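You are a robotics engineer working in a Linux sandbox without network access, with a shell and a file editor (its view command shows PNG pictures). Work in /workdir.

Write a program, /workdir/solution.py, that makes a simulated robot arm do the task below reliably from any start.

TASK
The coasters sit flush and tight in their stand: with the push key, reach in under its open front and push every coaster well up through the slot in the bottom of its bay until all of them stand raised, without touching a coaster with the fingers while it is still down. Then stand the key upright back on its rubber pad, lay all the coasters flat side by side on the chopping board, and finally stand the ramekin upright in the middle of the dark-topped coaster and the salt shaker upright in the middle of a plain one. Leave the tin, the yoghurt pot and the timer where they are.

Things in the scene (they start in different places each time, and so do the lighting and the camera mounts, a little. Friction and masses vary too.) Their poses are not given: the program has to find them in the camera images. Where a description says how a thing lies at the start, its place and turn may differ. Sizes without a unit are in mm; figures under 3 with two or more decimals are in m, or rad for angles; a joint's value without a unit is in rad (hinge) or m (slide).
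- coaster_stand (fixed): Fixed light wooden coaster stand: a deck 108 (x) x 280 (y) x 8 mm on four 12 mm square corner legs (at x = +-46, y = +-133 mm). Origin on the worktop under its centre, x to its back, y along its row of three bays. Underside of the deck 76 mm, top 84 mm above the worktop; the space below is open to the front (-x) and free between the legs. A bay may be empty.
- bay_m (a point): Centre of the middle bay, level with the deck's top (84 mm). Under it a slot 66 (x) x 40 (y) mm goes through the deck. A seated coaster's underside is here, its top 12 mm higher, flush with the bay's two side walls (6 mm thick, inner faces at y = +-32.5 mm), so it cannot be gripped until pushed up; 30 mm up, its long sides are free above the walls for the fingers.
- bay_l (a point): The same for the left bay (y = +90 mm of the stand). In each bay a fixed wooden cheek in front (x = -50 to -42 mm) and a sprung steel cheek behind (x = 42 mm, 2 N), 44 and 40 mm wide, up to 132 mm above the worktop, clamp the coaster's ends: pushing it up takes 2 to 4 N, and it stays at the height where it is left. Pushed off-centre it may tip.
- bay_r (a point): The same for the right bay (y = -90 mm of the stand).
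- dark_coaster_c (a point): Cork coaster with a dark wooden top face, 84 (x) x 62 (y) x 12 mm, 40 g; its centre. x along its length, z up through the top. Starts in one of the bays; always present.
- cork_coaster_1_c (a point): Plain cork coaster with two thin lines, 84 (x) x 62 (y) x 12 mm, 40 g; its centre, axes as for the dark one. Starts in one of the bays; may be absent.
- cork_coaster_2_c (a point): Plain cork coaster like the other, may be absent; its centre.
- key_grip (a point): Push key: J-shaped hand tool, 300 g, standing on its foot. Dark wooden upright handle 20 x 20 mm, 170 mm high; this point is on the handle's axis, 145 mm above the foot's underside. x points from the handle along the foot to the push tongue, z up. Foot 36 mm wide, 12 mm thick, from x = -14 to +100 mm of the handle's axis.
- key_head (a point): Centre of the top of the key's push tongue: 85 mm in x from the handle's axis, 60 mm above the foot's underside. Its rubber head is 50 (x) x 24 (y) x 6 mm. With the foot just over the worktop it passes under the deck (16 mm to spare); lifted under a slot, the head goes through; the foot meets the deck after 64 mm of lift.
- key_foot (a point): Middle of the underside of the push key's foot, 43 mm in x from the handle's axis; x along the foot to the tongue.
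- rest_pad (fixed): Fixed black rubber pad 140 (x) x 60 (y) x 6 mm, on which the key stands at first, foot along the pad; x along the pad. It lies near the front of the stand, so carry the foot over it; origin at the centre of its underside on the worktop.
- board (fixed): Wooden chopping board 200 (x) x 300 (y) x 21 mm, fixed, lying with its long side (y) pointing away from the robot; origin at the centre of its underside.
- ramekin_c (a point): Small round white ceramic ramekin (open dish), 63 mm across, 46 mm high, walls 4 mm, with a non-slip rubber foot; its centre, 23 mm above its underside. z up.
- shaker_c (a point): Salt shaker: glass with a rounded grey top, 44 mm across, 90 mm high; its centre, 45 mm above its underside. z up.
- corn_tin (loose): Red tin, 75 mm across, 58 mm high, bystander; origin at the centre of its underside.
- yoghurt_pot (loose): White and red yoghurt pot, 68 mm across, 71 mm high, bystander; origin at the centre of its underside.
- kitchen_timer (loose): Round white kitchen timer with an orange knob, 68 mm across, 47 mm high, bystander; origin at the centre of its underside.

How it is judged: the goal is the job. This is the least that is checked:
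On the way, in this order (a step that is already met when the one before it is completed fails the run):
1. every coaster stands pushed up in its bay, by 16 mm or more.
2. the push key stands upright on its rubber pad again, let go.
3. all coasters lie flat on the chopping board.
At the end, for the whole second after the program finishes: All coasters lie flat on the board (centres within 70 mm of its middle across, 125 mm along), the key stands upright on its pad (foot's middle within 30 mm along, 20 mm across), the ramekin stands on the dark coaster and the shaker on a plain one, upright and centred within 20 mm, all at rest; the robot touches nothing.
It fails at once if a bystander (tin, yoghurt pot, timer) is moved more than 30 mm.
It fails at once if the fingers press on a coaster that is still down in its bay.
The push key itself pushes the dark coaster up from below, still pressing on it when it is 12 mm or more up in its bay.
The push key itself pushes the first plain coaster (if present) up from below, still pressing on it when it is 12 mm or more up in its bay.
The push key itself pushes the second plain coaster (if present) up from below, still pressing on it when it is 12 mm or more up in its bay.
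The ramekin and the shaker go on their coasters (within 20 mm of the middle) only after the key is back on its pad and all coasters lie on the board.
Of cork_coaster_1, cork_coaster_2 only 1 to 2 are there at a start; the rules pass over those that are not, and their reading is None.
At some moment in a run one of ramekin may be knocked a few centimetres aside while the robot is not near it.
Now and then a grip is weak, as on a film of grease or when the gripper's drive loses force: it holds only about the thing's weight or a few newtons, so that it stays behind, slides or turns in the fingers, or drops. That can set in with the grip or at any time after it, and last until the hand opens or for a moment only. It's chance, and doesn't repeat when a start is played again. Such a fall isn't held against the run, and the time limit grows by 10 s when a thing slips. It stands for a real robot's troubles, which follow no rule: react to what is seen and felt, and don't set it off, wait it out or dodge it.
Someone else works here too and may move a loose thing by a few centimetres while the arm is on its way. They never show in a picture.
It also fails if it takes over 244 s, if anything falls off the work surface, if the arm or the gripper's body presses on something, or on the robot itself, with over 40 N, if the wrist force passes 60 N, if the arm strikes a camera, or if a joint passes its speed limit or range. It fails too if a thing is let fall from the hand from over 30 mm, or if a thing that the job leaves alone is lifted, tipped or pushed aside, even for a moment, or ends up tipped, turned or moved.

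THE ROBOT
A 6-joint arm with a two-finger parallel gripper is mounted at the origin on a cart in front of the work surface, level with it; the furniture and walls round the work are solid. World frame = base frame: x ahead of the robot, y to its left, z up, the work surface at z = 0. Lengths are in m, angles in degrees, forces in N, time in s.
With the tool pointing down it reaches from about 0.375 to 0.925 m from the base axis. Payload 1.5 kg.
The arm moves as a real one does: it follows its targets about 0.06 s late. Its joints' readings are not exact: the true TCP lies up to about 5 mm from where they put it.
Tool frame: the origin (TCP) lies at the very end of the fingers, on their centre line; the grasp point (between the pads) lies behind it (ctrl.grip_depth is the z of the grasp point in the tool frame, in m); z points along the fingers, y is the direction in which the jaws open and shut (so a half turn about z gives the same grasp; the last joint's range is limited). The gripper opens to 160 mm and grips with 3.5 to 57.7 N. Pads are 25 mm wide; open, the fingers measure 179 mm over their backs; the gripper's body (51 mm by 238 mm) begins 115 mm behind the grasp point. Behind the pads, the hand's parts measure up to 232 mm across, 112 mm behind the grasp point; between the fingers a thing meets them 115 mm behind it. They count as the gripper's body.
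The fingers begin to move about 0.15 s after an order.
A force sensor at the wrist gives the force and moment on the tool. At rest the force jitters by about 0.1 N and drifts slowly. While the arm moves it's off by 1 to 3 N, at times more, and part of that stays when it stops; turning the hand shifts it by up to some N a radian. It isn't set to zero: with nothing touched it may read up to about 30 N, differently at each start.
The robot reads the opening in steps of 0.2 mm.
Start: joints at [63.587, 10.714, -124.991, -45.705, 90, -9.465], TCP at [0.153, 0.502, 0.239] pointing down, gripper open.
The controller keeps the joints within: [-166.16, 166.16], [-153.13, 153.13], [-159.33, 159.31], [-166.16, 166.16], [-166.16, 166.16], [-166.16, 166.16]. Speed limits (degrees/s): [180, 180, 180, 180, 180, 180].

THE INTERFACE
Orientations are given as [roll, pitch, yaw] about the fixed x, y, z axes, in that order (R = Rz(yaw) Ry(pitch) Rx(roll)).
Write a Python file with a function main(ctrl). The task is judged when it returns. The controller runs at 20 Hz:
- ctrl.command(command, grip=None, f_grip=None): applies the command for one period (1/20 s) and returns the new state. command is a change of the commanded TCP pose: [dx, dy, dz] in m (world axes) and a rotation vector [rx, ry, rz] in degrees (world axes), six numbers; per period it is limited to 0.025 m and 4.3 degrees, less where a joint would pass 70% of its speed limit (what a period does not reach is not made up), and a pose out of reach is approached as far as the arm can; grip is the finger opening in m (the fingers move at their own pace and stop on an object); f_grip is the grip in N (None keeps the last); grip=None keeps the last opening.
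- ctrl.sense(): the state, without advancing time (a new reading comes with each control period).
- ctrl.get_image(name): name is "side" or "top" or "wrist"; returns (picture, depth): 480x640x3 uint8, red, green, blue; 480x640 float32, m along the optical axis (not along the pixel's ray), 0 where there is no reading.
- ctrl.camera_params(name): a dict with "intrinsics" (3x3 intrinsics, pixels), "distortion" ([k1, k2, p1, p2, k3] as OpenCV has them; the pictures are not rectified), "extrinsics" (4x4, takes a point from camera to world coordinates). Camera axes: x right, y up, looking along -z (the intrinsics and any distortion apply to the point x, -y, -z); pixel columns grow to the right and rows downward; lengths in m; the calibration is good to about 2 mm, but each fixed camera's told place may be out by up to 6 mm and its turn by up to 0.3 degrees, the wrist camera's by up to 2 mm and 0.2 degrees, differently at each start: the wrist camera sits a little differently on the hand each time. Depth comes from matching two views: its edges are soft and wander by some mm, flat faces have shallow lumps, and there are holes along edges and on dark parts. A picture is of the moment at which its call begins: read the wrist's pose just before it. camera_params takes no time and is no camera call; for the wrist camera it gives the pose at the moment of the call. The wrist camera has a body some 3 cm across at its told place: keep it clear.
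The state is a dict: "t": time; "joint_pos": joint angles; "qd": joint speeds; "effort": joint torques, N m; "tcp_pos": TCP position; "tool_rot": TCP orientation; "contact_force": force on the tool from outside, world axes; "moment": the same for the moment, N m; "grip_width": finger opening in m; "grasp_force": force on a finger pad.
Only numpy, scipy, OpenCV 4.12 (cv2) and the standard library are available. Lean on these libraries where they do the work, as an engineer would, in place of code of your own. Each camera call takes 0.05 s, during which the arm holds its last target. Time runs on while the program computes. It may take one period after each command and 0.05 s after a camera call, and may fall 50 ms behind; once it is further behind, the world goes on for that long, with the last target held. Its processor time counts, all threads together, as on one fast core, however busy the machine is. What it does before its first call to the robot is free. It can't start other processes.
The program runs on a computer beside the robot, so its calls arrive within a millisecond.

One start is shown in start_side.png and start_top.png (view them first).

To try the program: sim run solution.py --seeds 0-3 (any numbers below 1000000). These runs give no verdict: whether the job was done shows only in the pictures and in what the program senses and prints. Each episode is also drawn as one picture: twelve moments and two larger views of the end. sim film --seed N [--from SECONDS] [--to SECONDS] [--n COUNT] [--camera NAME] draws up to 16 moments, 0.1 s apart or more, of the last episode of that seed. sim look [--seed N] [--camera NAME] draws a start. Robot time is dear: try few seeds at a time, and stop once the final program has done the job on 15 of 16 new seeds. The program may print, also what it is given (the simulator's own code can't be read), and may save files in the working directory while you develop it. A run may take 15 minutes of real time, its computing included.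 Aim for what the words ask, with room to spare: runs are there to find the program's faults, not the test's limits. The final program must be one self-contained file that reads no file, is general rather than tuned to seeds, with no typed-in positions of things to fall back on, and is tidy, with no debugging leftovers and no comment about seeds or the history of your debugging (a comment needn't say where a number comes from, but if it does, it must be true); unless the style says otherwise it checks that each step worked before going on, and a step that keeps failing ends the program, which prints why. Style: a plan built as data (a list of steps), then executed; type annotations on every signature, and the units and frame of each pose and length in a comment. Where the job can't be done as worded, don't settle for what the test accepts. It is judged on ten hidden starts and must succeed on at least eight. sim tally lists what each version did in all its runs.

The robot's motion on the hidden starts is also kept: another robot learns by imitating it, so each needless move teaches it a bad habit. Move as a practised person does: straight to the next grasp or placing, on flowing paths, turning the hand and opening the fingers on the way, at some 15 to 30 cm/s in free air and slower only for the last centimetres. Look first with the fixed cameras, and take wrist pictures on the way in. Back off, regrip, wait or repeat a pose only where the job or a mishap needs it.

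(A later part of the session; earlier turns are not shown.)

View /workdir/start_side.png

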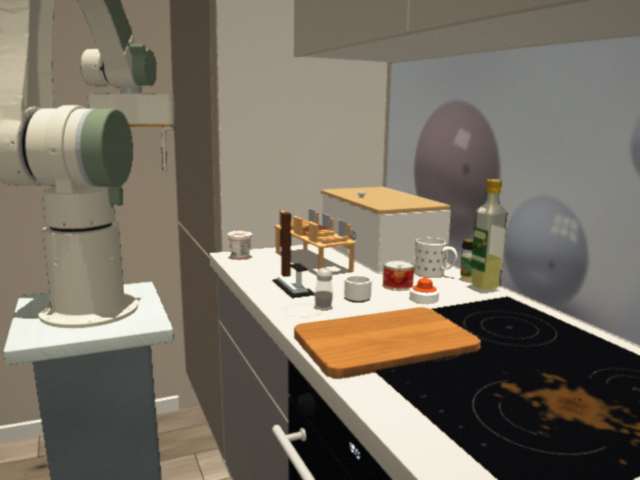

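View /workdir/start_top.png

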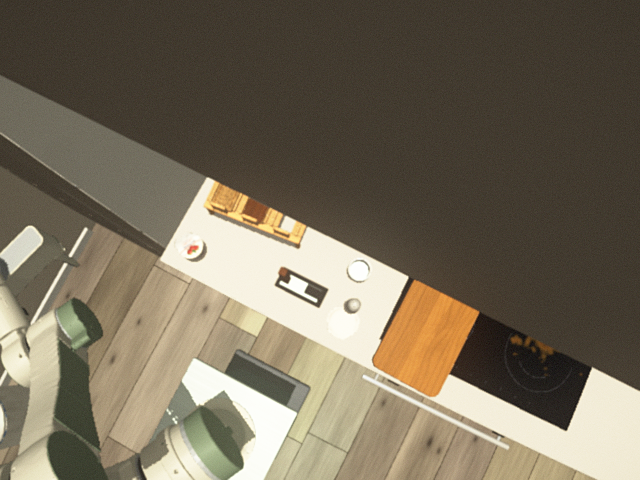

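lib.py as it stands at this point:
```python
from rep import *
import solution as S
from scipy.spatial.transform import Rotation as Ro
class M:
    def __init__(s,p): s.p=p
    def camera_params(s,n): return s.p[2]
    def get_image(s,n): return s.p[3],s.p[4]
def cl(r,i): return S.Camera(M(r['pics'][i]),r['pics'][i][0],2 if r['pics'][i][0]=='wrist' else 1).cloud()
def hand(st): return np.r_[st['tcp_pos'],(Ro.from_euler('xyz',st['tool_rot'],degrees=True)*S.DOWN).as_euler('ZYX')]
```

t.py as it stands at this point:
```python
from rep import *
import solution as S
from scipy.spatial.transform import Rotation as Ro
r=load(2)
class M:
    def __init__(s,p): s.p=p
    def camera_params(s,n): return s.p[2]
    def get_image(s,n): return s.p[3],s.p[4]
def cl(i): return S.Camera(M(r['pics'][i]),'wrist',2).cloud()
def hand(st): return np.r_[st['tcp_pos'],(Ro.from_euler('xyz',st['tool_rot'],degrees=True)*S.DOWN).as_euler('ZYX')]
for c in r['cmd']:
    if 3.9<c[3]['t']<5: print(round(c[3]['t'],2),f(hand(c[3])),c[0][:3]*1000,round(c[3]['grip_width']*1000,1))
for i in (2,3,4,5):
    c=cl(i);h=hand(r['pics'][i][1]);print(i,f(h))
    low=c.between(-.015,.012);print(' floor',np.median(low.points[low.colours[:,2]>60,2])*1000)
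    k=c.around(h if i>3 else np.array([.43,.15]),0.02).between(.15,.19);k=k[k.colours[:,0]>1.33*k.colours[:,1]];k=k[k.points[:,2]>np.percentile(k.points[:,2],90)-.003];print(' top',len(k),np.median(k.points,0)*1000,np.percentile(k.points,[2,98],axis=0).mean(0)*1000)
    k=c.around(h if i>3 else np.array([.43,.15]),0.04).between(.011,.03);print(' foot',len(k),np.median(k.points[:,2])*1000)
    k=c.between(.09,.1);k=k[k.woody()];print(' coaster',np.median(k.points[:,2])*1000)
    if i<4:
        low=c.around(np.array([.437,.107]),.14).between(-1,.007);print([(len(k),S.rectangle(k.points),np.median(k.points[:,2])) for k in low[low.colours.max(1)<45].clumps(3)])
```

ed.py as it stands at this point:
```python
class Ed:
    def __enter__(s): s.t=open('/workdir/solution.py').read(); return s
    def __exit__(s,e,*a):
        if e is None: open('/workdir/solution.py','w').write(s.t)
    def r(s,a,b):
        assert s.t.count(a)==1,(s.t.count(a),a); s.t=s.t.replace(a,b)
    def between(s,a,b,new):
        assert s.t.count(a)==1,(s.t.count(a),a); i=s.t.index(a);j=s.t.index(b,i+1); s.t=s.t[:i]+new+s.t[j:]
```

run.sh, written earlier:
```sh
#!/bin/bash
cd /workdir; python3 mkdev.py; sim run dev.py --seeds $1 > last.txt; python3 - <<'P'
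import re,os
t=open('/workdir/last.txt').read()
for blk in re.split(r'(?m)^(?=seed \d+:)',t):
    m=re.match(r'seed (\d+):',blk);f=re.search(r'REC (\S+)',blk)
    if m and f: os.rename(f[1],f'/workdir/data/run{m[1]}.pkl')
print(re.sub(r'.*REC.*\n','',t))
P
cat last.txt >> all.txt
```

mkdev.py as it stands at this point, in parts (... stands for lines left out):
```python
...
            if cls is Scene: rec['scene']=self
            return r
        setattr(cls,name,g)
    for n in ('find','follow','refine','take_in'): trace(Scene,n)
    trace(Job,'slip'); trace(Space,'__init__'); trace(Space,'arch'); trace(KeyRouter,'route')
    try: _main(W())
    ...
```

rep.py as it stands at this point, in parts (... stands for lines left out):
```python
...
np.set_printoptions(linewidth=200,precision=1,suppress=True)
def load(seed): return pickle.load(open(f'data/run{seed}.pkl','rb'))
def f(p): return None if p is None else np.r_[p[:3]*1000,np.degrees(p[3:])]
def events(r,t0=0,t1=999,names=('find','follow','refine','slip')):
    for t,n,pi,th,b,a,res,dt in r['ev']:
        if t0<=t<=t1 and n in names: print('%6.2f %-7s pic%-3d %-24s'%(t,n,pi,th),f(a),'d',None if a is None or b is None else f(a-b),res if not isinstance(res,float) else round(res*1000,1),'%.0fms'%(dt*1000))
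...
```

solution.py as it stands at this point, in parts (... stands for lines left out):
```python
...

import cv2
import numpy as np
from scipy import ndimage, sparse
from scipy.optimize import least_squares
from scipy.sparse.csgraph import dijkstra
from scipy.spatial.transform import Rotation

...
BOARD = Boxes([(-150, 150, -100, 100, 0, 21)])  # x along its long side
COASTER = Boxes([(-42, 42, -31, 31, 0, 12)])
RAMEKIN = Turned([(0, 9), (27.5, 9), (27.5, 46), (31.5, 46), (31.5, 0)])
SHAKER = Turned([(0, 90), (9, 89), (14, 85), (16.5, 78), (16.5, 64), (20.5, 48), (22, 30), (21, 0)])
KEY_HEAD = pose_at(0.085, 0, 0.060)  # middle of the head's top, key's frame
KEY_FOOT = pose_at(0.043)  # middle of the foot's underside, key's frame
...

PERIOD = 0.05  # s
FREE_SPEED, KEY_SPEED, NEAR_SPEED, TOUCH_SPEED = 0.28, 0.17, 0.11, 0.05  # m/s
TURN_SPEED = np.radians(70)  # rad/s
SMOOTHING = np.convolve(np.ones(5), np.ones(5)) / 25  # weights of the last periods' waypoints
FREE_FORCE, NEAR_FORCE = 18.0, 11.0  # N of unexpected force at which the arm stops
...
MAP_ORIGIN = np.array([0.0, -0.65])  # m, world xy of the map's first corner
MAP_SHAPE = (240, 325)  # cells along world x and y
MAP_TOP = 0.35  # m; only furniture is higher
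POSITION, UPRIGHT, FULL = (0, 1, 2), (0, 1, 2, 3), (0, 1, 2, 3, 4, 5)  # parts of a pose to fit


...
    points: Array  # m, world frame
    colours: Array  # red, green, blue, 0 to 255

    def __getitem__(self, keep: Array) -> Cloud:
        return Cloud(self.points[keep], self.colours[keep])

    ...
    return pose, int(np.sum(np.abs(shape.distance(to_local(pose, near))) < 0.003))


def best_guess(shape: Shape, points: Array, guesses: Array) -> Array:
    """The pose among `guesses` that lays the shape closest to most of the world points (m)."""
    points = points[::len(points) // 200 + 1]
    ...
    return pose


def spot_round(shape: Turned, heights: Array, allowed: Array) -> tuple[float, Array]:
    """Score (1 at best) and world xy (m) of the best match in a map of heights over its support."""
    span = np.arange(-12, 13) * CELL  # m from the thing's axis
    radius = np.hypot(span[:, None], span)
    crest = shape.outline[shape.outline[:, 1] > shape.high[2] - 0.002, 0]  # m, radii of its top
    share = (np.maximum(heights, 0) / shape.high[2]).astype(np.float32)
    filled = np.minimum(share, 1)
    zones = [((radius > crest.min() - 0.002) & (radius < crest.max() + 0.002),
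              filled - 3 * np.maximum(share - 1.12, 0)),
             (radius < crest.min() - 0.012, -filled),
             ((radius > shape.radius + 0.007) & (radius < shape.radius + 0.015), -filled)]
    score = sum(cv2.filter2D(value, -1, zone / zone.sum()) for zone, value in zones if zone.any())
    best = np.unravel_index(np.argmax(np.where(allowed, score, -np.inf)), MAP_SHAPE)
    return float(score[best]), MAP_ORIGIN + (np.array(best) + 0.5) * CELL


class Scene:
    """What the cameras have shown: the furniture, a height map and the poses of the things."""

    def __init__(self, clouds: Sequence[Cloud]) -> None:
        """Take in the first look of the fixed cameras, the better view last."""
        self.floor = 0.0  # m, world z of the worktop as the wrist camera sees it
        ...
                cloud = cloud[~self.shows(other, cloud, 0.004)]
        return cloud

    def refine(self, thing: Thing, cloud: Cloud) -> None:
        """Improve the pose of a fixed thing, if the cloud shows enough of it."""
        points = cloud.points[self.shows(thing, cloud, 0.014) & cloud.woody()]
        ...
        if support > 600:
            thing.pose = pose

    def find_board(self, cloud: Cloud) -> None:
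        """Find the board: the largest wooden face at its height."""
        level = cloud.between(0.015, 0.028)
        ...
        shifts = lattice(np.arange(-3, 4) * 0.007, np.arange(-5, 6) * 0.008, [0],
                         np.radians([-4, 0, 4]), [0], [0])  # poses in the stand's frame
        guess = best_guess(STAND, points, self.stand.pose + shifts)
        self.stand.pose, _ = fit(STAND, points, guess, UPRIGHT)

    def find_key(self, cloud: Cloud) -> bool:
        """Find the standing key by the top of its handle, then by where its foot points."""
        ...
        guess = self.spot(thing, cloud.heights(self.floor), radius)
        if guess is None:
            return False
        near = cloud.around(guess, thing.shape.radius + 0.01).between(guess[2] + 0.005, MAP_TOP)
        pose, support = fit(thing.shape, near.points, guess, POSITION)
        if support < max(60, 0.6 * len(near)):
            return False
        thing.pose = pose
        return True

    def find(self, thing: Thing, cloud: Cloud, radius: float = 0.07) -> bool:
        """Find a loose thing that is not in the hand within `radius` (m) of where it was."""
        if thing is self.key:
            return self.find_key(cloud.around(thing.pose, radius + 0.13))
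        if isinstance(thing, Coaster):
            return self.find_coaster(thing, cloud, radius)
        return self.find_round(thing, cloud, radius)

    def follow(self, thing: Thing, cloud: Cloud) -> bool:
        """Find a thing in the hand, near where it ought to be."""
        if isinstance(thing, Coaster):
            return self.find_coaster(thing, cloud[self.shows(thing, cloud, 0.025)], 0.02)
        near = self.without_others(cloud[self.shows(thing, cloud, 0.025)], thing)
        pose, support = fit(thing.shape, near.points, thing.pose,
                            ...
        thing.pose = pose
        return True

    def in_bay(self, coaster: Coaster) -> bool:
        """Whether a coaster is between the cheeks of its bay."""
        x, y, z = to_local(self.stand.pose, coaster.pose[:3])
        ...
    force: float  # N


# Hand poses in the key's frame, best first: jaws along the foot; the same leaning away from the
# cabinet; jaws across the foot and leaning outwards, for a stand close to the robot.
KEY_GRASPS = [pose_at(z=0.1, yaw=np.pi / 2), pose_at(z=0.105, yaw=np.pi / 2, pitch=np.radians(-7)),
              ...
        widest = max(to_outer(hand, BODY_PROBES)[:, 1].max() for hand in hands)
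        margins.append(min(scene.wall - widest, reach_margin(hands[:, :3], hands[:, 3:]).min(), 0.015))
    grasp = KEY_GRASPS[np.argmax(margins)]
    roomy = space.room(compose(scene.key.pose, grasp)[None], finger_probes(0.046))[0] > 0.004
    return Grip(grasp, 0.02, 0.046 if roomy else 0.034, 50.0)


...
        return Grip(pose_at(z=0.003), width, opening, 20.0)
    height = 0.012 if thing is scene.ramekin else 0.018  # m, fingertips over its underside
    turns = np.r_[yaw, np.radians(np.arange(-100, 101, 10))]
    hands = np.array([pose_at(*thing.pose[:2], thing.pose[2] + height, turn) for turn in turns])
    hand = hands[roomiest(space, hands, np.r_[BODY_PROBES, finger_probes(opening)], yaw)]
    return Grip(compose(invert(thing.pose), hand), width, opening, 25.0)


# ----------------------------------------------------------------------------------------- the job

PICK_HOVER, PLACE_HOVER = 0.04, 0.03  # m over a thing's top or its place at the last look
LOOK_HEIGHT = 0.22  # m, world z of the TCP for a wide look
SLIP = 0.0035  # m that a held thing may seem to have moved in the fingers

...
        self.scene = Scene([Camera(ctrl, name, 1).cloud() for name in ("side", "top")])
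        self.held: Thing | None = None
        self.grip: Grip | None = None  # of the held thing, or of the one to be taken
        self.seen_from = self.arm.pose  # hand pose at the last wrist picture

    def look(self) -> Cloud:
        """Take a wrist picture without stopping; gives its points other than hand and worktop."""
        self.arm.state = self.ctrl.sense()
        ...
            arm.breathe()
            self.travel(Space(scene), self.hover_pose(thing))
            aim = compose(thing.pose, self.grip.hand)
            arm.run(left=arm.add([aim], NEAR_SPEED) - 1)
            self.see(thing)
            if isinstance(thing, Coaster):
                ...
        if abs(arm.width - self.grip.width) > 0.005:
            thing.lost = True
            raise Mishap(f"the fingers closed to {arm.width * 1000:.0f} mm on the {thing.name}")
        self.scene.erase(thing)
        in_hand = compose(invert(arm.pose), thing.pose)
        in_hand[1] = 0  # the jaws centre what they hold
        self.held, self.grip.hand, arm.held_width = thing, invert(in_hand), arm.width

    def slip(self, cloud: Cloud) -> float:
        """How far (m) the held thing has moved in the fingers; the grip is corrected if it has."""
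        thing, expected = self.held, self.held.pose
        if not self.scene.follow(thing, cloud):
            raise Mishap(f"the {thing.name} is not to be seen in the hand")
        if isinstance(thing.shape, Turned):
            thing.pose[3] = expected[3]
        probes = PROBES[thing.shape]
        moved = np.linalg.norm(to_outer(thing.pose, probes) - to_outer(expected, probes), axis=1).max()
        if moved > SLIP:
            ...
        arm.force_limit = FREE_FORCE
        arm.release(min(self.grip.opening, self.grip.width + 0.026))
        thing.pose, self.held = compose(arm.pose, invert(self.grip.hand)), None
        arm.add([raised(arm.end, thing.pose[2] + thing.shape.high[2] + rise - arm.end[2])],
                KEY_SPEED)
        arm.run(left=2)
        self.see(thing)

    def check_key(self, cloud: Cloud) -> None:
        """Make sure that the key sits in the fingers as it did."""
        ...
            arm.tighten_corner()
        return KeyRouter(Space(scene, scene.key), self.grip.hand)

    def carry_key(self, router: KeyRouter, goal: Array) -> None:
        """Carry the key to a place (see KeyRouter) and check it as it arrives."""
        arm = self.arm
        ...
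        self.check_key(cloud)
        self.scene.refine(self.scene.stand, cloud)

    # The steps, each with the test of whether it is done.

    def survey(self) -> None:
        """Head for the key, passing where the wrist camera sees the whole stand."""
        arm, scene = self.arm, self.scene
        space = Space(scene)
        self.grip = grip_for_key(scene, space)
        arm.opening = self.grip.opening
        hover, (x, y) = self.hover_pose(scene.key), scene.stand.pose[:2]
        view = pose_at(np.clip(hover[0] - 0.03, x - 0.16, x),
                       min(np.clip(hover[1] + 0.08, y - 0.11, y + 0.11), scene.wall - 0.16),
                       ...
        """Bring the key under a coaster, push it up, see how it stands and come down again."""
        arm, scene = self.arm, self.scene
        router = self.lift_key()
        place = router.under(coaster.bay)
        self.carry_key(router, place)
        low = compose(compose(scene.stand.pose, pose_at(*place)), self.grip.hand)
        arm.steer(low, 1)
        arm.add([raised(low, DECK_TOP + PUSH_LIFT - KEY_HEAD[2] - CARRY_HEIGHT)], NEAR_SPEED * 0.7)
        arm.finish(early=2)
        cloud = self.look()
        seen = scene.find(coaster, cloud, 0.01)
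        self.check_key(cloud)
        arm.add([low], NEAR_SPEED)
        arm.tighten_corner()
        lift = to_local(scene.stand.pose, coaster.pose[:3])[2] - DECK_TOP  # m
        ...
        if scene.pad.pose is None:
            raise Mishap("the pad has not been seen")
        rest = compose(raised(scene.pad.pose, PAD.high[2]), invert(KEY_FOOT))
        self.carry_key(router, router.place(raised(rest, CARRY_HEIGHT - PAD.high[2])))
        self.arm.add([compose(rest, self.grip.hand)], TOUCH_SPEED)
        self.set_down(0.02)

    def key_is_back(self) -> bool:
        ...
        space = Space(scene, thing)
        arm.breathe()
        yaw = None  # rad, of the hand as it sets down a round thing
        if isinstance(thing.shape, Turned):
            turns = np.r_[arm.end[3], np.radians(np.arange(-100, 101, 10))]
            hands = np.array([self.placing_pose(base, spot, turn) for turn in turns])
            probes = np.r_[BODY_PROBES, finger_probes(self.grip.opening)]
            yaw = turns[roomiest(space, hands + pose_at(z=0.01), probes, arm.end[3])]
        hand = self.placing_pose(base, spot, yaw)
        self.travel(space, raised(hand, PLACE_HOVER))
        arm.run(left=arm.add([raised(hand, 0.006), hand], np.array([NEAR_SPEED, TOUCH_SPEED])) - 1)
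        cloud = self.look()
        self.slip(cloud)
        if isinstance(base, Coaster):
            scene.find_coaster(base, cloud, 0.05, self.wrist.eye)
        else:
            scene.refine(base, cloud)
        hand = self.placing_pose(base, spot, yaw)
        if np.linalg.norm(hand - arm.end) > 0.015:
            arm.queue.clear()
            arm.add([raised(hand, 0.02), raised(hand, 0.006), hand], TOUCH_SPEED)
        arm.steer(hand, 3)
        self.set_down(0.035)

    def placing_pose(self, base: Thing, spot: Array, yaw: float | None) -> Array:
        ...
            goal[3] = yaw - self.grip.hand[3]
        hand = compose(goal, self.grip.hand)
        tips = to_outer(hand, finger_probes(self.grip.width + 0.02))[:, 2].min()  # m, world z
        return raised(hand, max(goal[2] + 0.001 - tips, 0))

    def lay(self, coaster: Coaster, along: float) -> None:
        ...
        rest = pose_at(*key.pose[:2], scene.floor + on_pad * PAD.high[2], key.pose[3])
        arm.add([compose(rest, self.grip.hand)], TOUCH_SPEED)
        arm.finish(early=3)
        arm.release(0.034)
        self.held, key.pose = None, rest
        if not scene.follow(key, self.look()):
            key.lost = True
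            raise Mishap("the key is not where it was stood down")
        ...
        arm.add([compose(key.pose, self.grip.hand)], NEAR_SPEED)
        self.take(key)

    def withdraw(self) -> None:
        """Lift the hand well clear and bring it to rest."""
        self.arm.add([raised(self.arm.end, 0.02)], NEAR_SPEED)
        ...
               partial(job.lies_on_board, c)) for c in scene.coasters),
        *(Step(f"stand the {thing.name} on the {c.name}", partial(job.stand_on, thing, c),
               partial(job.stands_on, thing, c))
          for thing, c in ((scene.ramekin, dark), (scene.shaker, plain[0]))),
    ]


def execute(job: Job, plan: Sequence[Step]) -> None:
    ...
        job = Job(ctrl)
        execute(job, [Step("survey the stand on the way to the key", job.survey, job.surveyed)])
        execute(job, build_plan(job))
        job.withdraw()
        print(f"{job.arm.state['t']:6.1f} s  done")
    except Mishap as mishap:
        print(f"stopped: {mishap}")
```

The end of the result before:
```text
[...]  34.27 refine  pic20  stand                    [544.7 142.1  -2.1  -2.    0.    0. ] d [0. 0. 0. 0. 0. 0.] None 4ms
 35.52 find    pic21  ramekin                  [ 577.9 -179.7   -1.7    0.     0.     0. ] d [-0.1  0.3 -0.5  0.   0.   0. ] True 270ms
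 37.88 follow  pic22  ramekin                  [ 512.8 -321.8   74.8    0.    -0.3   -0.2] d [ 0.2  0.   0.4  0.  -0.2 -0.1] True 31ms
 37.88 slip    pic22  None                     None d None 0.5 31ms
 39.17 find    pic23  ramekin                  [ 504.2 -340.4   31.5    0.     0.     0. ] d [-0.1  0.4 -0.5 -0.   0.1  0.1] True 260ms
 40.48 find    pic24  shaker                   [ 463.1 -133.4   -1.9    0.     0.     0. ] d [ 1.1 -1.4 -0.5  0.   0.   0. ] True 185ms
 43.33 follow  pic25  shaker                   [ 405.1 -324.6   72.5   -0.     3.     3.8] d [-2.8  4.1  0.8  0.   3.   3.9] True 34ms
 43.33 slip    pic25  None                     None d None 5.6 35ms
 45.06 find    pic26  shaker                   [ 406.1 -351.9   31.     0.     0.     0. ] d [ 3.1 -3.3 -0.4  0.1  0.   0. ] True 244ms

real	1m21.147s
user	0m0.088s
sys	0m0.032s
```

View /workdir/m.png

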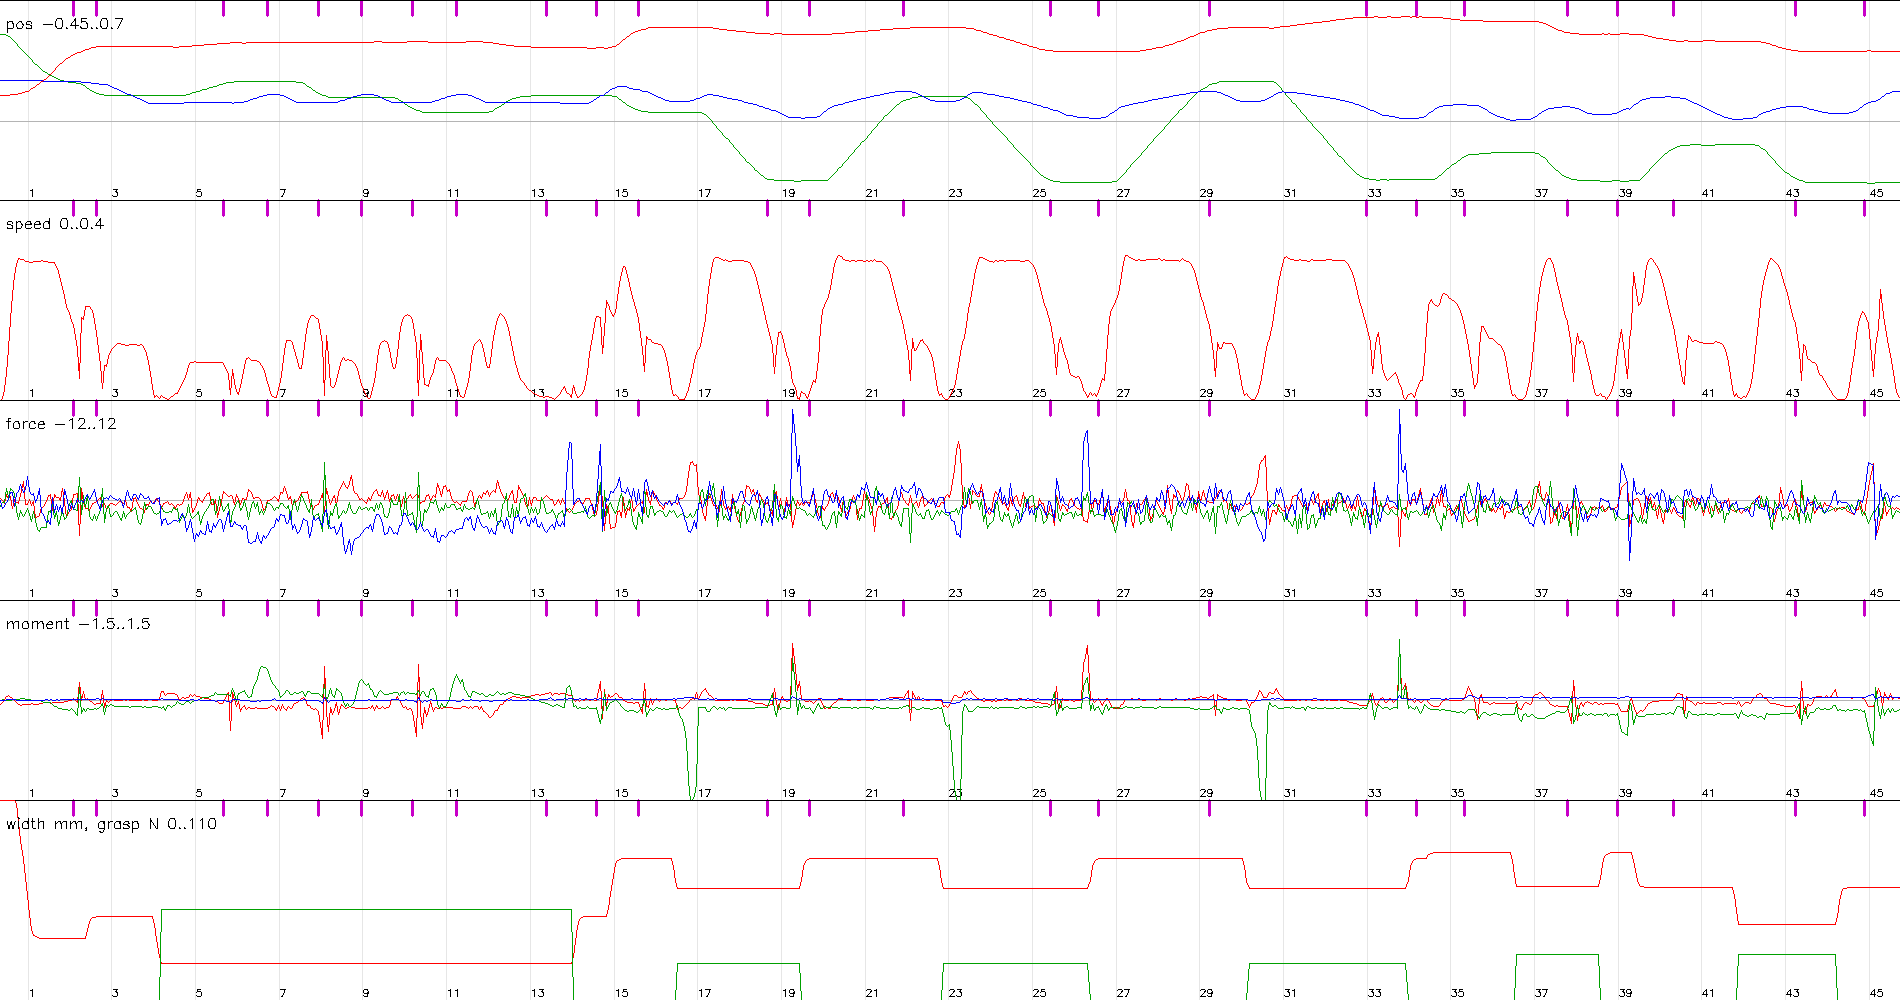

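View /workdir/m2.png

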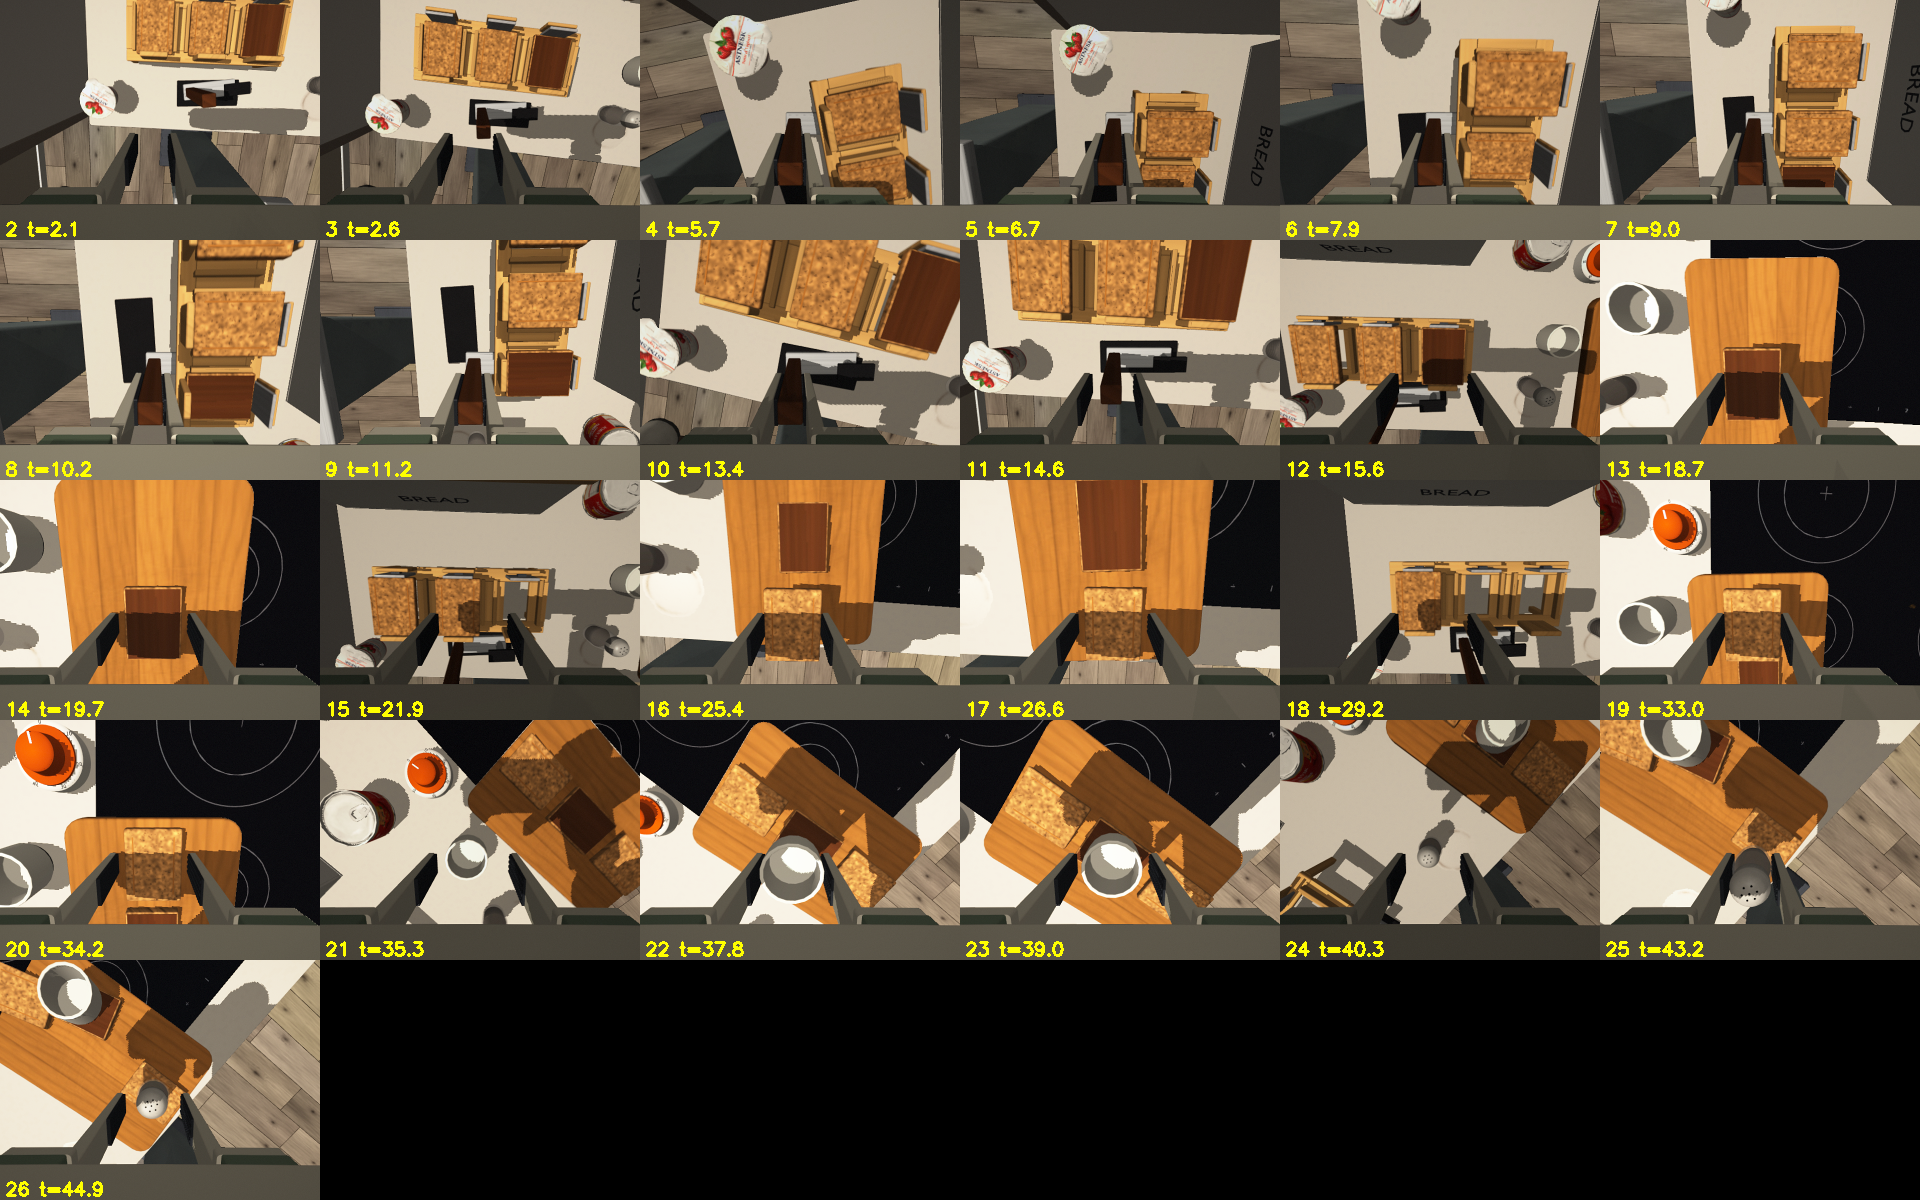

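```bash
cd /workdir; cat > t.py <<'E'
from lib import *
r=load(2)
img=np.full((1000,1900,3),(120,60,60),np.uint8)
def sc(q,c,ox,oy,s):
    u=(ox+q[:,0]*s).astype(int);v=(oy-q[:,1]*s).astype(int);m=(u>=0)&(u<1900)&(v>=0)&(v<1000);img[v[m],u[m]]=c[m][:,::-1]
for k,(i,c0) in enumerate([(20,None),(15,[.463,-.134]),(24,[.463,-.134]),(25,[.408,-.3287]),(26,[.406,-.352])]):
    if c0 is None: continue
    c=S.Camera(M(r['pics'][i]),'wrist',1).cloud().around(np.array(c0),.027);top=np.percentile(c.points[c.points[:,2]<(.11 if i<25 else .17),2],99);c=c.between(top-.1,top+.003)
    t=c.between(top-.003,top+.003).points.mean(0);print(i,t*1000,top)
    sc(np.c_[np.hypot(*(c.points-t)[:,:2].T),c.points[:,2]-top+.0905],c.colours,k*250-200,480,5000)
    cv2.polylines(img,[(S.SHAKER.outline*[5000,-5000]+[k*250-200,480]).astype(np.int32)],False,(0,255,0))
st=np.array([.5414,.1428,-.002,np.radians(.8),0,0])
for k,ii in enumerate([(2,3),(4,),(12,15,18)]):
  for i in ii:
    c=S.Camera(M(r['pics'][i]),'wrist',1).cloud();q=S.to_local(st,c.points);m=(abs(q[:,0])<.06)&(abs(q[:,1])<.15)&(q[:,2]>.06)&(q[:,2]<.14)
    sc(q[m][:,[0,2]],c.colours[m],300+k*620,1250,5000)
  for ce,h in zip(S.STAND.centres,S.STAND.halves): cv2.rectangle(img,*[(int(300+k*620+(ce[0]+s*h[0])*5000),int(1250-(ce[2]+s*h[2])*5000)) for s in(-1,1)],(0,255,0))
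cv2.imwrite('m.png',img)
import cProfile
c=cl(r,23);h=c.heights(-.002);import time
t=time.process_time();S.spot_round(S.RAMEKIN,h-.033,h>-5);print(time.process_time()-t)
t=time.process_time();print(S.fit(S.RAMEKIN,c.around(np.array([.504,-.34]),.04).between(.037,.1).points,np.array([.502,-.342,.031,0,0,0]),S.POSITION));print(time.process_time()-t)
for t,n,pi,th,b,a,res,dt in r['ev']:
    if n in('take_in','__init__','arch','route'): print(n,round(dt*1000),end='; ')
E
python3 t.py
```

View /workdir/m.png

```text
15 [ 463.8 -133.3   85.9] 0.08720201631614993
24 [ 464.1 -135.1   86.9] 0.08843142851397504
25 [ 414.5 -327.2  163.7] 0.16537419149254434
26 [ 406.8 -352.8  119.9] 0.1214878807110019
0.2670054239999997
(array([ 0.5, -0.3,  0. ,  0. ,  0. ,  0. ]), 2337)
0.031623873000000025
__init__ 20; arch 11; arch 3; take_in 6; __init__ 21; __init__ 27; arch 6; take_in 12; __init__ 20; route 2; take_in 15; take_in 15; __init__ 21; route 3; take_in 11; take_in 11; __init__ 18; route 2; take_in 11; take_in 12; __init__ 18; route 265; take_in 11; take_in 8; __init__ 18; __init__ 18; arch 3; take_in 8; __init__ 19; arch 3; take_in 15; take_in 11; __init__ 18; __init__ 18; arch 3; take_in 9; __init__ 19; arch 8; take_in 30; take_in 17; __init__ 20; __init__ 31; arch 6; take_in 16; __init__ 20; arch 10; take_in 49; take_in 12; __init__ 21; __init__ 193; arch 4; take_in 11; __init__ 20; arch 4; take_in 16; take_in 9; __init__ 21; __init__ 44; arch 3; take_in 10; __init__ 28; arch 8; take_in 14; take_in 25;
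```

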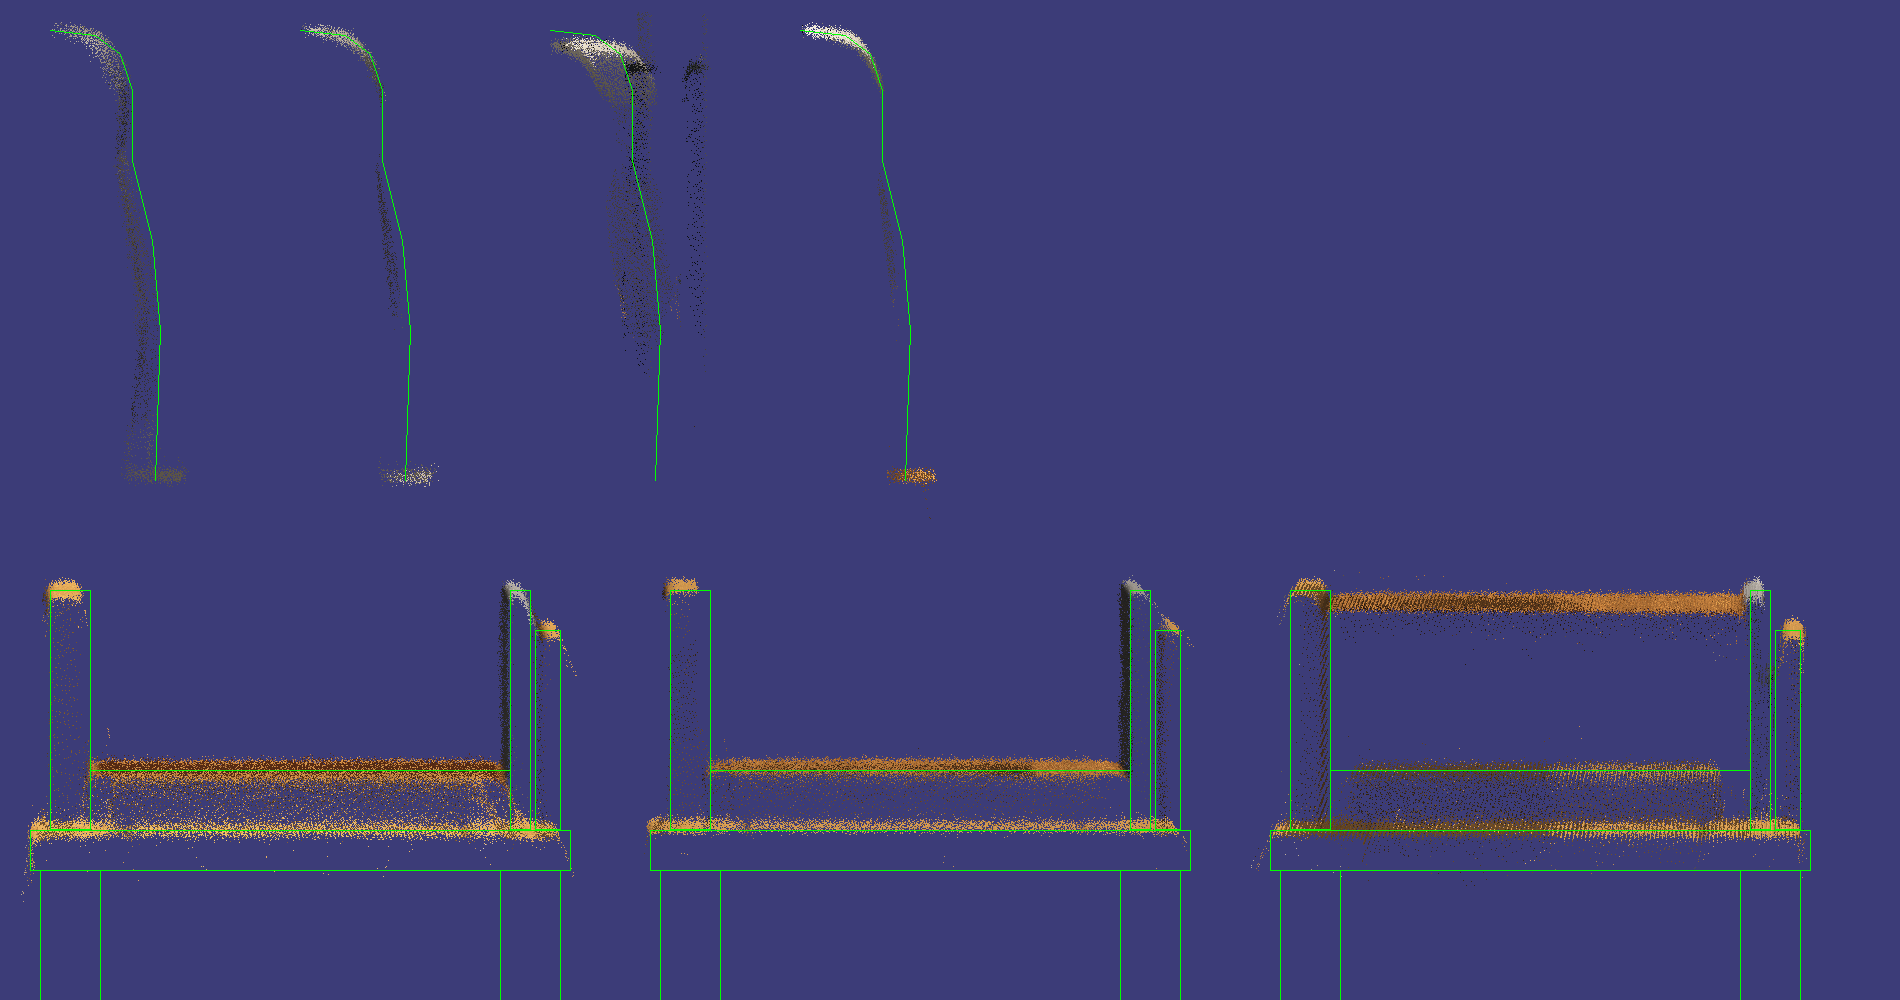

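```bash
cd /workdir; python3 - <<'E'
from ed import Ed
with Ed() as e:
    e.r("(16.5, 78), (16.5, 64), (20.5, 48), (22, 30), (21, 0)])","(16, 78), (15.5, 64), (18, 48), (19.5, 30), (19, 2),\n                 (22, 0)])")
    e.between('POSITION, UPRIGHT, FULL','\n\n\ndef cells','''# The parts of a pose that a fit may change.
POSITION, UPRIGHT, LEANING, IN_JAWS = (0, 1, 2), (0, 1, 2, 3), (0, 1, 2, 4, 5), (0, 2, 4)''')
    e.between('def fit(','def best_guess(','''def fit(shape: Shape, points: Array, guess: Array, free: Sequence[int],
        pivot: Array | None = None) -> tuple[Array, int]:
    """Fit a pose to world points (m); also counts the points that agree with it.

    The guess may move in the `free` parts of a pose in the frame `pivot` (by default its own).
    """
    pivot = guess if pivot is None else pivot
    points, offset = to_local(pivot, points), compose(invert(pivot), guess)
    spread = np.diag([1, 1, 1, 10, 10, 10])[list(free)]  # a rad weighs as much as 0.1 m

    def gaps(change: Array, near: Array) -> Array:
        return shape.distance(to_local(offset, to_local(change @ spread, near)))

    def misfit(change: Array, near: Array) -> Array:
        return np.r_[gaps(change, near), 0.15 * change]

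    change = np.zeros(len(free))
    for gate in (0.014, 0.005):  # m, how far from the surface a point may lie
        near = points[np.abs(gaps(change, points)) < gate]
        if len(near) < 20:
            return guess, 0
        change = least_squares(misfit, change, args=(near[::len(near) // 700 + 1],), loss="soft_l1",
                               f_scale=0.002, x_scale=0.01, xtol=1e-2, max_nfev=7).x
    pose = compose(pivot, compose(change @ spread, offset))
    return pose, int(np.sum(np.abs(gaps(change, near)) < 0.003))


''')
    e.between('def spot_round(','class Scene','''def spot_round(shape: Turned, heights: Array, allowed: Array) -> tuple[float, Array]:
    """Score (1 at best) and world xy (m) of the best match in a map of heights over its support."""
    span = np.arange(-12, 13) * CELL  # m from the thing's axis
    radius = np.hypot(span[:, None], span)
    crest = shape.outline[shape.outline[:, 1] > shape.high[2] - 0.002, 0]  # m, radii of its top
    column, row, columns, rows = cv2.boundingRect(allowed.view(np.uint8))
    share = np.pad(np.maximum(heights, 0) / shape.high[2], 12)[row:row + rows + 24,
                                                               column:column + columns + 24]
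    filled = np.minimum(share, 1)
    zones = [((radius > crest.min() - 0.002) & (radius < crest.max() + 0.002),
              filled - 3 * np.maximum(share - 1.12, 0)),
             (radius < crest.min() - 0.012, -filled),
             ((radius > shape.radius + 0.007) & (radius < shape.radius + 0.015), -filled)]
    score = sum(fftconvolve(value, zone / zone.sum(), "valid") for zone, value in zones if zone.any())
    score[~allowed[row:row + rows, column:column + columns]] = -np.inf
    best = np.unravel_index(np.argmax(score), score.shape)
    return float(score[best]), MAP_ORIGIN + (np.array(best) + [row, column] + 0.5) * CELL


''')
    e.r("from scipy import ndimage, sparse\nfrom scipy.optimize import least_squares\n","from scipy import sparse\nfrom scipy.optimize import least_squares\nfrom scipy.signal import fftconvolve\n")
    e.between('    def refine(','    def find_board(','''    def refine_board(self, cloud: Cloud) -> None:
        """Improve the board's position, if the cloud shows enough of it."""
        points = cloud.points[self.shows(self.board, cloud, 0.008) & cloud.woody()]
        pose, support = fit(BOARD, points[::len(points) // 2000 + 1], self.board.pose, POSITION)
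        if support > 600:
            self.board.pose = pose

''')
    e.r('''        self.stand.pose, _ = fit(STAND, points, guess, UPRIGHT)
''','''        guess, _ = fit(STAND, points, guess, UPRIGHT)
        x, y, z = np.abs(to_local(guess, level.points)).T
        telling = (x < 0.062) & (y < 0.148) & ((x > 0.047) | (y > 0.133) | (z > 0.104))  # its edges
        self.stand.pose, _ = fit(STAND, level.points[telling], guess, UPRIGHT)
''')
    e.r('''        pose, support = fit(thing.shape, near.points, guess, POSITION)
        if support < max(60, 0.6 * len(near)):
            return False
''','''        pose, support = fit(thing.shape, near.points, guess, POSITION)
        if thing is self.ramekin and support:
            leaning, more = fit(thing.shape, near.points, pose, LEANING)
            if tilt(leaning) > 0.05:
                pose, support = leaning, more
        if support < max(60, 0.6 * len(near)):
            return False
''')
    e.r('''        near = cloud.around(guess, thing.shape.radius + 0.01).between(guess[2] + 0.005, MAP_TOP)
''','''        near = cloud.around(guess, thing.shape.radius + 0.01).between(guess[2] + 0.005, MAP_TOP)
        near = near[~near.woody()][::len(near) // 1500 + 1]
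''')
    e.r("def __getitem__(self, keep: Array)","def __getitem__(self, keep: Array | slice)")
    e.between('    def follow(','    def in_bay(','''    def follow(self, thing: Thing, cloud: Cloud, hand: Array) -> bool:
        """Find a thing between the jaws of the hand at pose `hand`, near where it ought to be."""
        near = cloud[self.shows(thing, cloud, 0.025)]
        if isinstance(thing, Coaster):
            return self.find_coaster(thing, near, 0.02)
        near = self.without_others(near[::len(near) // 1500 + 1], thing)
        pose, support = fit(thing.shape, near.points, thing.pose, IN_JAWS, hand)
        if support < max(60, 0.5 * len(near)):
            return False
        thing.pose = pose
        return True

''')
    e.r("TURN_SPEED = np.radians(70)","TURN_SPEED = np.radians(78)")
    e.r('''    hands = np.array([pose_at(*thing.pose[:2], thing.pose[2] + height, turn) for turn in turns])
    hand = hands[roomiest(space, hands, np.r_[BODY_PROBES, finger_probes(opening)], yaw)]
    return Grip(compose(invert(thing.pose), hand), width, opening, 25.0)
''','''    grasps = np.array([pose_at(z=height, yaw=turn - thing.pose[3]) for turn in turns])
    best = roomiest(space, compose(thing.pose, grasps), np.r_[BODY_PROBES, finger_probes(opening)], yaw)
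    return Grip(grasps[best], width, opening, 25.0)
''')
    e.r('''        if isinstance(thing, Coaster):
            self.scene.refine(self.scene.stand, cloud)
''','')
    e.r("if not self.scene.follow(thing, cloud):","if not self.scene.follow(thing, cloud, self.seen_from):")
    e.r('''        if isinstance(thing.shape, Turned):
            thing.pose[3] = expected[3]
''','')
    e.r("if not scene.follow(key, self.look()):","if not scene.follow(key, self.look(), self.seen_from):")
    e.r('''        arm.add([raised(arm.end, thing.pose[2] + thing.shape.high[2] + rise - arm.end[2])],
                KEY_SPEED)
        arm.run(left=2)
        self.see(thing)
''','''        arm.add([raised(arm.end, thing.pose[2] + thing.shape.high[2] + rise - arm.end[2])],
                KEY_SPEED)
        arm.tick()
        self.see(thing)
''')
    e.between('    def carry_key(','    # The steps, each','''    def carry_key(self, router: KeyRouter, goal: Array, rise: float, speed: float) -> None:
        """Carry the key to a place (see KeyRouter), check it there and start it on a vertical
        move of `rise` (m) at `speed` (m/s).
        """
        arm = self.arm
        start = router.place(compose(arm.end, invert(self.grip.hand)))
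        arm.add(router.route(start, goal, arm.breathe), KEY_SPEED)
        arm.tighten_corner(3)
        arm.run(left=max(arm.add([raised(arm.end, rise)], speed) - 2, 0))
        self.check_key(self.look())

''')
    e.r('''        space = Space(scene)
        self.grip = grip_for_key(scene, space)
        arm.opening = self.grip.opening
''','''        space = Space(scene)
        self.grip = grip_for_key(scene, space)
        arm.opening = KEY_OPENING
''')
    e.r("finger_probes(0.046))[0] > 0.004\n    return Grip(grasp, 0.02, 0.046 if roomy else 0.034, 50.0)","finger_probes(KEY_OPENING))[0] > 0.004\n    return Grip(grasp, 0.02, KEY_OPENING if roomy else NARROW_OPENING, 50.0)")
    e.r("arm.release(0.034)","arm.release(NARROW_OPENING)")
    e.r('''# Hand poses in the key's frame''','''KEY_OPENING, NARROW_OPENING = 0.046, 0.034  # m, fingers round the handle: as a rule; if cramped
# Hand poses in the key's frame''')
    e.between('''        place = router.under(coaster.bay)''','''        arm.finish(early=2)''','''        stroke = DECK_TOP + PUSH_LIFT - KEY_HEAD[2] - CARRY_HEIGHT  # m
        self.carry_key(router, router.under(coaster.bay), stroke, 0.7 * NEAR_SPEED)
''')
    e.r("arm.add([low], NEAR_SPEED)","arm.add([raised(arm.end, -stroke)], NEAR_SPEED)")
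    e.r('''        self.carry_key(router, router.place(raised(rest, CARRY_HEIGHT - PAD.high[2])))
        self.arm.add([compose(rest, self.grip.hand)], TOUCH_SPEED)
''','''        drop = CARRY_HEIGHT - PAD.high[2]  # m
        self.carry_key(router, router.place(raised(rest, drop)), -drop, TOUCH_SPEED)
''')
    e.r("scene.refine(base, cloud)","scene.refine_board(cloud)")
    e.r("self.travel(space, raised(hand, PLACE_HOVER))","self.travel(space, raised(hand, SHAKER_HOVER if thing is scene.shaker else PLACE_HOVER))")
    e.r("LOOK_HEIGHT = 0.22","SHAKER_HOVER = 0.055  # m, so that it comes in over the ramekin's rim wherever that stands\nLOOK_HEIGHT = 0.22")
    e.r("return raised(hand, max(goal[2] + 0.001 - tips, 0))","return raised(hand, max(goal[2] + 0.001 - tips, 0.0005))")
    e.r('''        hand = self.placing_pose(base, spot, yaw)
        if np.linalg.norm(hand - arm.end) > 0.015:''','''        hand = self.placing_pose(base, spot, yaw)
        if Space(scene).room(raised(hand, 0.02)[None], finger_probes(self.grip.opening))[0] < 0:
            raise Mishap(f"something is in the way of the {thing.name}")
        if np.linalg.norm(hand - arm.end) > 0.015:''')
    e.between('    def withdraw(','\n\n# ------','''    def inspect(self) -> None:
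        """Come to rest clear of the board and see that both things still stand where they were."""
        self.arm.finish()
        cloud = self.look()
        for thing in (self.scene.ramekin, self.scene.shaker):
            thing.lost = not self.scene.find(thing, cloud)
        self.inspected = True

    def is_inspected(self) -> bool:
        """Whether nothing has been handled since the last inspection."""
        return self.inspected
''')
    e.r('''        self.seen_from = self.arm.pose  # hand pose at the last wrist picture
''','''        self.seen_from = self.arm.pose  # hand pose at the last wrist picture
        self.inspected = False
''')
    e.r('''        self.scene.erase(thing)
''','''        self.scene.erase(thing)
        self.inspected = False
''')
    e.r("        job.withdraw()\n","")
    e.r('''(scene.shaker, plain[0]))),
''','''(scene.shaker, plain[0]))),
        Step("inspect the result", job.inspect, job.is_inspected),
''')
    e.r("self.set_down(0.035)","self.set_down(0.04 if thing is scene.shaker else 0.025)")
    e.r("arm.run(left=arm.add([aim], NEAR_SPEED) - 1)","arm.run(left=arm.add([aim], NEAR_SPEED * (1 + 4 * (arm.end[2] - aim[2]))) - 2)")
E
sed -i "s/'refine','take_in'/'refine_board','find_coaster','take_in'/" mkdev.py; sed -i "s/'follow','refine','slip'/'follow','slip'/" rep.py; time ./run.sh 0-3
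```

```text
seed 0: ran (21.26 s, 0.31 s of it while the program computed)
  peaks (forces smoothed over 0.04 s; joint_speed as a share of its limit): {'wrist_N': 45.72, 'joint_speed': 0.47}
  printed:
       0.0 s  survey the stand on the way to the key
       2.7 s  push up the plain coaster from bay 3
       8.6 s  mishap: the key has slipped in the fingers
      11.0 s  push up the plain coaster from bay 3
      11.9 s  mishap: the key has slipped in the fingers
      13.4 s  push up the plain coaster from bay 3
      14.3 s  mishap: the hand met a force of 30 N
      16.4 s  push up the plain coaster from bay 3
      17.6 s  mishap: the key has slipped in the fingers
      19.1 s  push up the plain coaster from bay 3
      20.0 s  mishap: the hand met a force of 28 N
    stopped: could not push up the plain coaster from bay 3: the hand met a force of 28 N
seed 1: ran (5.0 s, 0.35 s of it while the program computed)
  peaks (forces smoothed over 0.04 s; joint_speed as a share of its limit): {'wrist_N': 4.09, 'joint_speed': 0.24}
  printed:
       0.0 s  survey the stand on the way to the key
       2.5 s  push up the dark coaster
       3.2 s  mishap: there is no clear way for the hand
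       3.3 s  push up the dark coaster
       3.4 s  mishap: there is no clear way for the hand
       3.4 s  push up the dark coaster
       3.5 s  mishap: there is no clear way for the hand
       3.5 s  push up the dark coaster
       3.5 s  mishap: there is no clear way for the hand
       3.6 s  push up the dark coaster
       3.6 s  mishap: there is no clear way for the hand
    stopped: could not push up the dark coaster: there is no clear way for the hand
seed 2: ran (44.88 s, 0.48 s of it while the program computed)
  peaks (forces smoothed over 0.04 s; joint_speed as a share of its limit): {'wrist_N': 9.04, 'joint_speed': 0.51}; upsets: ['ramekin was moved 19 mm at 16.7 s']
  printed:
       0.0 s  survey the stand on the way to the key
       2.2 s  push up the plain coaster from bay 3
       6.3 s  push up the plain coaster from bay 2
       8.5 s  push up the dark coaster
      10.7 s  stand the key on its pad
      13.6 s  lay the dark coaster on the board
      18.9 s  lay the plain coaster from bay 2 on the board
      25.7 s  lay the plain coaster from bay 3 on the board
      33.0 s  stand the ramekin on the dark coaster
      37.4 s  stand the shaker on the plain coaster from bay 2
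      42.5 s  inspect the result
      43.5 s  done
seed 3: ran (15.28 s, 0.28 s of it while the program computed)
  peaks (forces smoothed over 0.04 s; joint_speed as a share of its limit): {'wrist_N': 14.34, 'joint_speed': 0.47}; upsets: ['ramekin was moved 25 mm at 3.2 s']
  printed:
       0.0 s  survey the stand on the way to the key
       2.6 s  push up the plain coaster from bay 3
       6.8 s  push up the plain coaster from bay 2
       9.0 s  push up the dark coaster
      11.2 s  stand the key on its pad
      14.0 s  mishap: the hand met a force of 19 N
    Traceback (most recent call last):
      File "/workdir/dev.py", line 1453, in main
        try: _main(W())
             ~~~~~^^^^^
      File "/workdir/dev.py", line 1422, in main
        execute(job, build_plan(job))
        ~~~~~~~^^^^^^^^^^^^^^^^^^^^^^
      File "/workdir/dev.py", line 1408, in execute
        job.recover()
        ~~~~~~~~~~~^^
      File "/workdir/dev.py", line 1315, in recover
        gone = thing is not None and arm.width < arm.held_width - 0.006
                                                 ~~~~~~~~~~~~~~~^~~~~~~
    TypeError: unsupported operand type(s) for -: 'NoneType' and 'float'
seed 0 drawn, picture: /workdir/pics/film_48_0.png
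seed 1 drawn, picture: /workdir/pics/film_48_1.png
seed 2 drawn, picture: /workdir/pics/film_48_2.png
seed 3 drawn, picture: /workdir/pics/film_48_3.png
4 run


real	2m25.193s
user	0m0.138s
sys	0m0.054s
```

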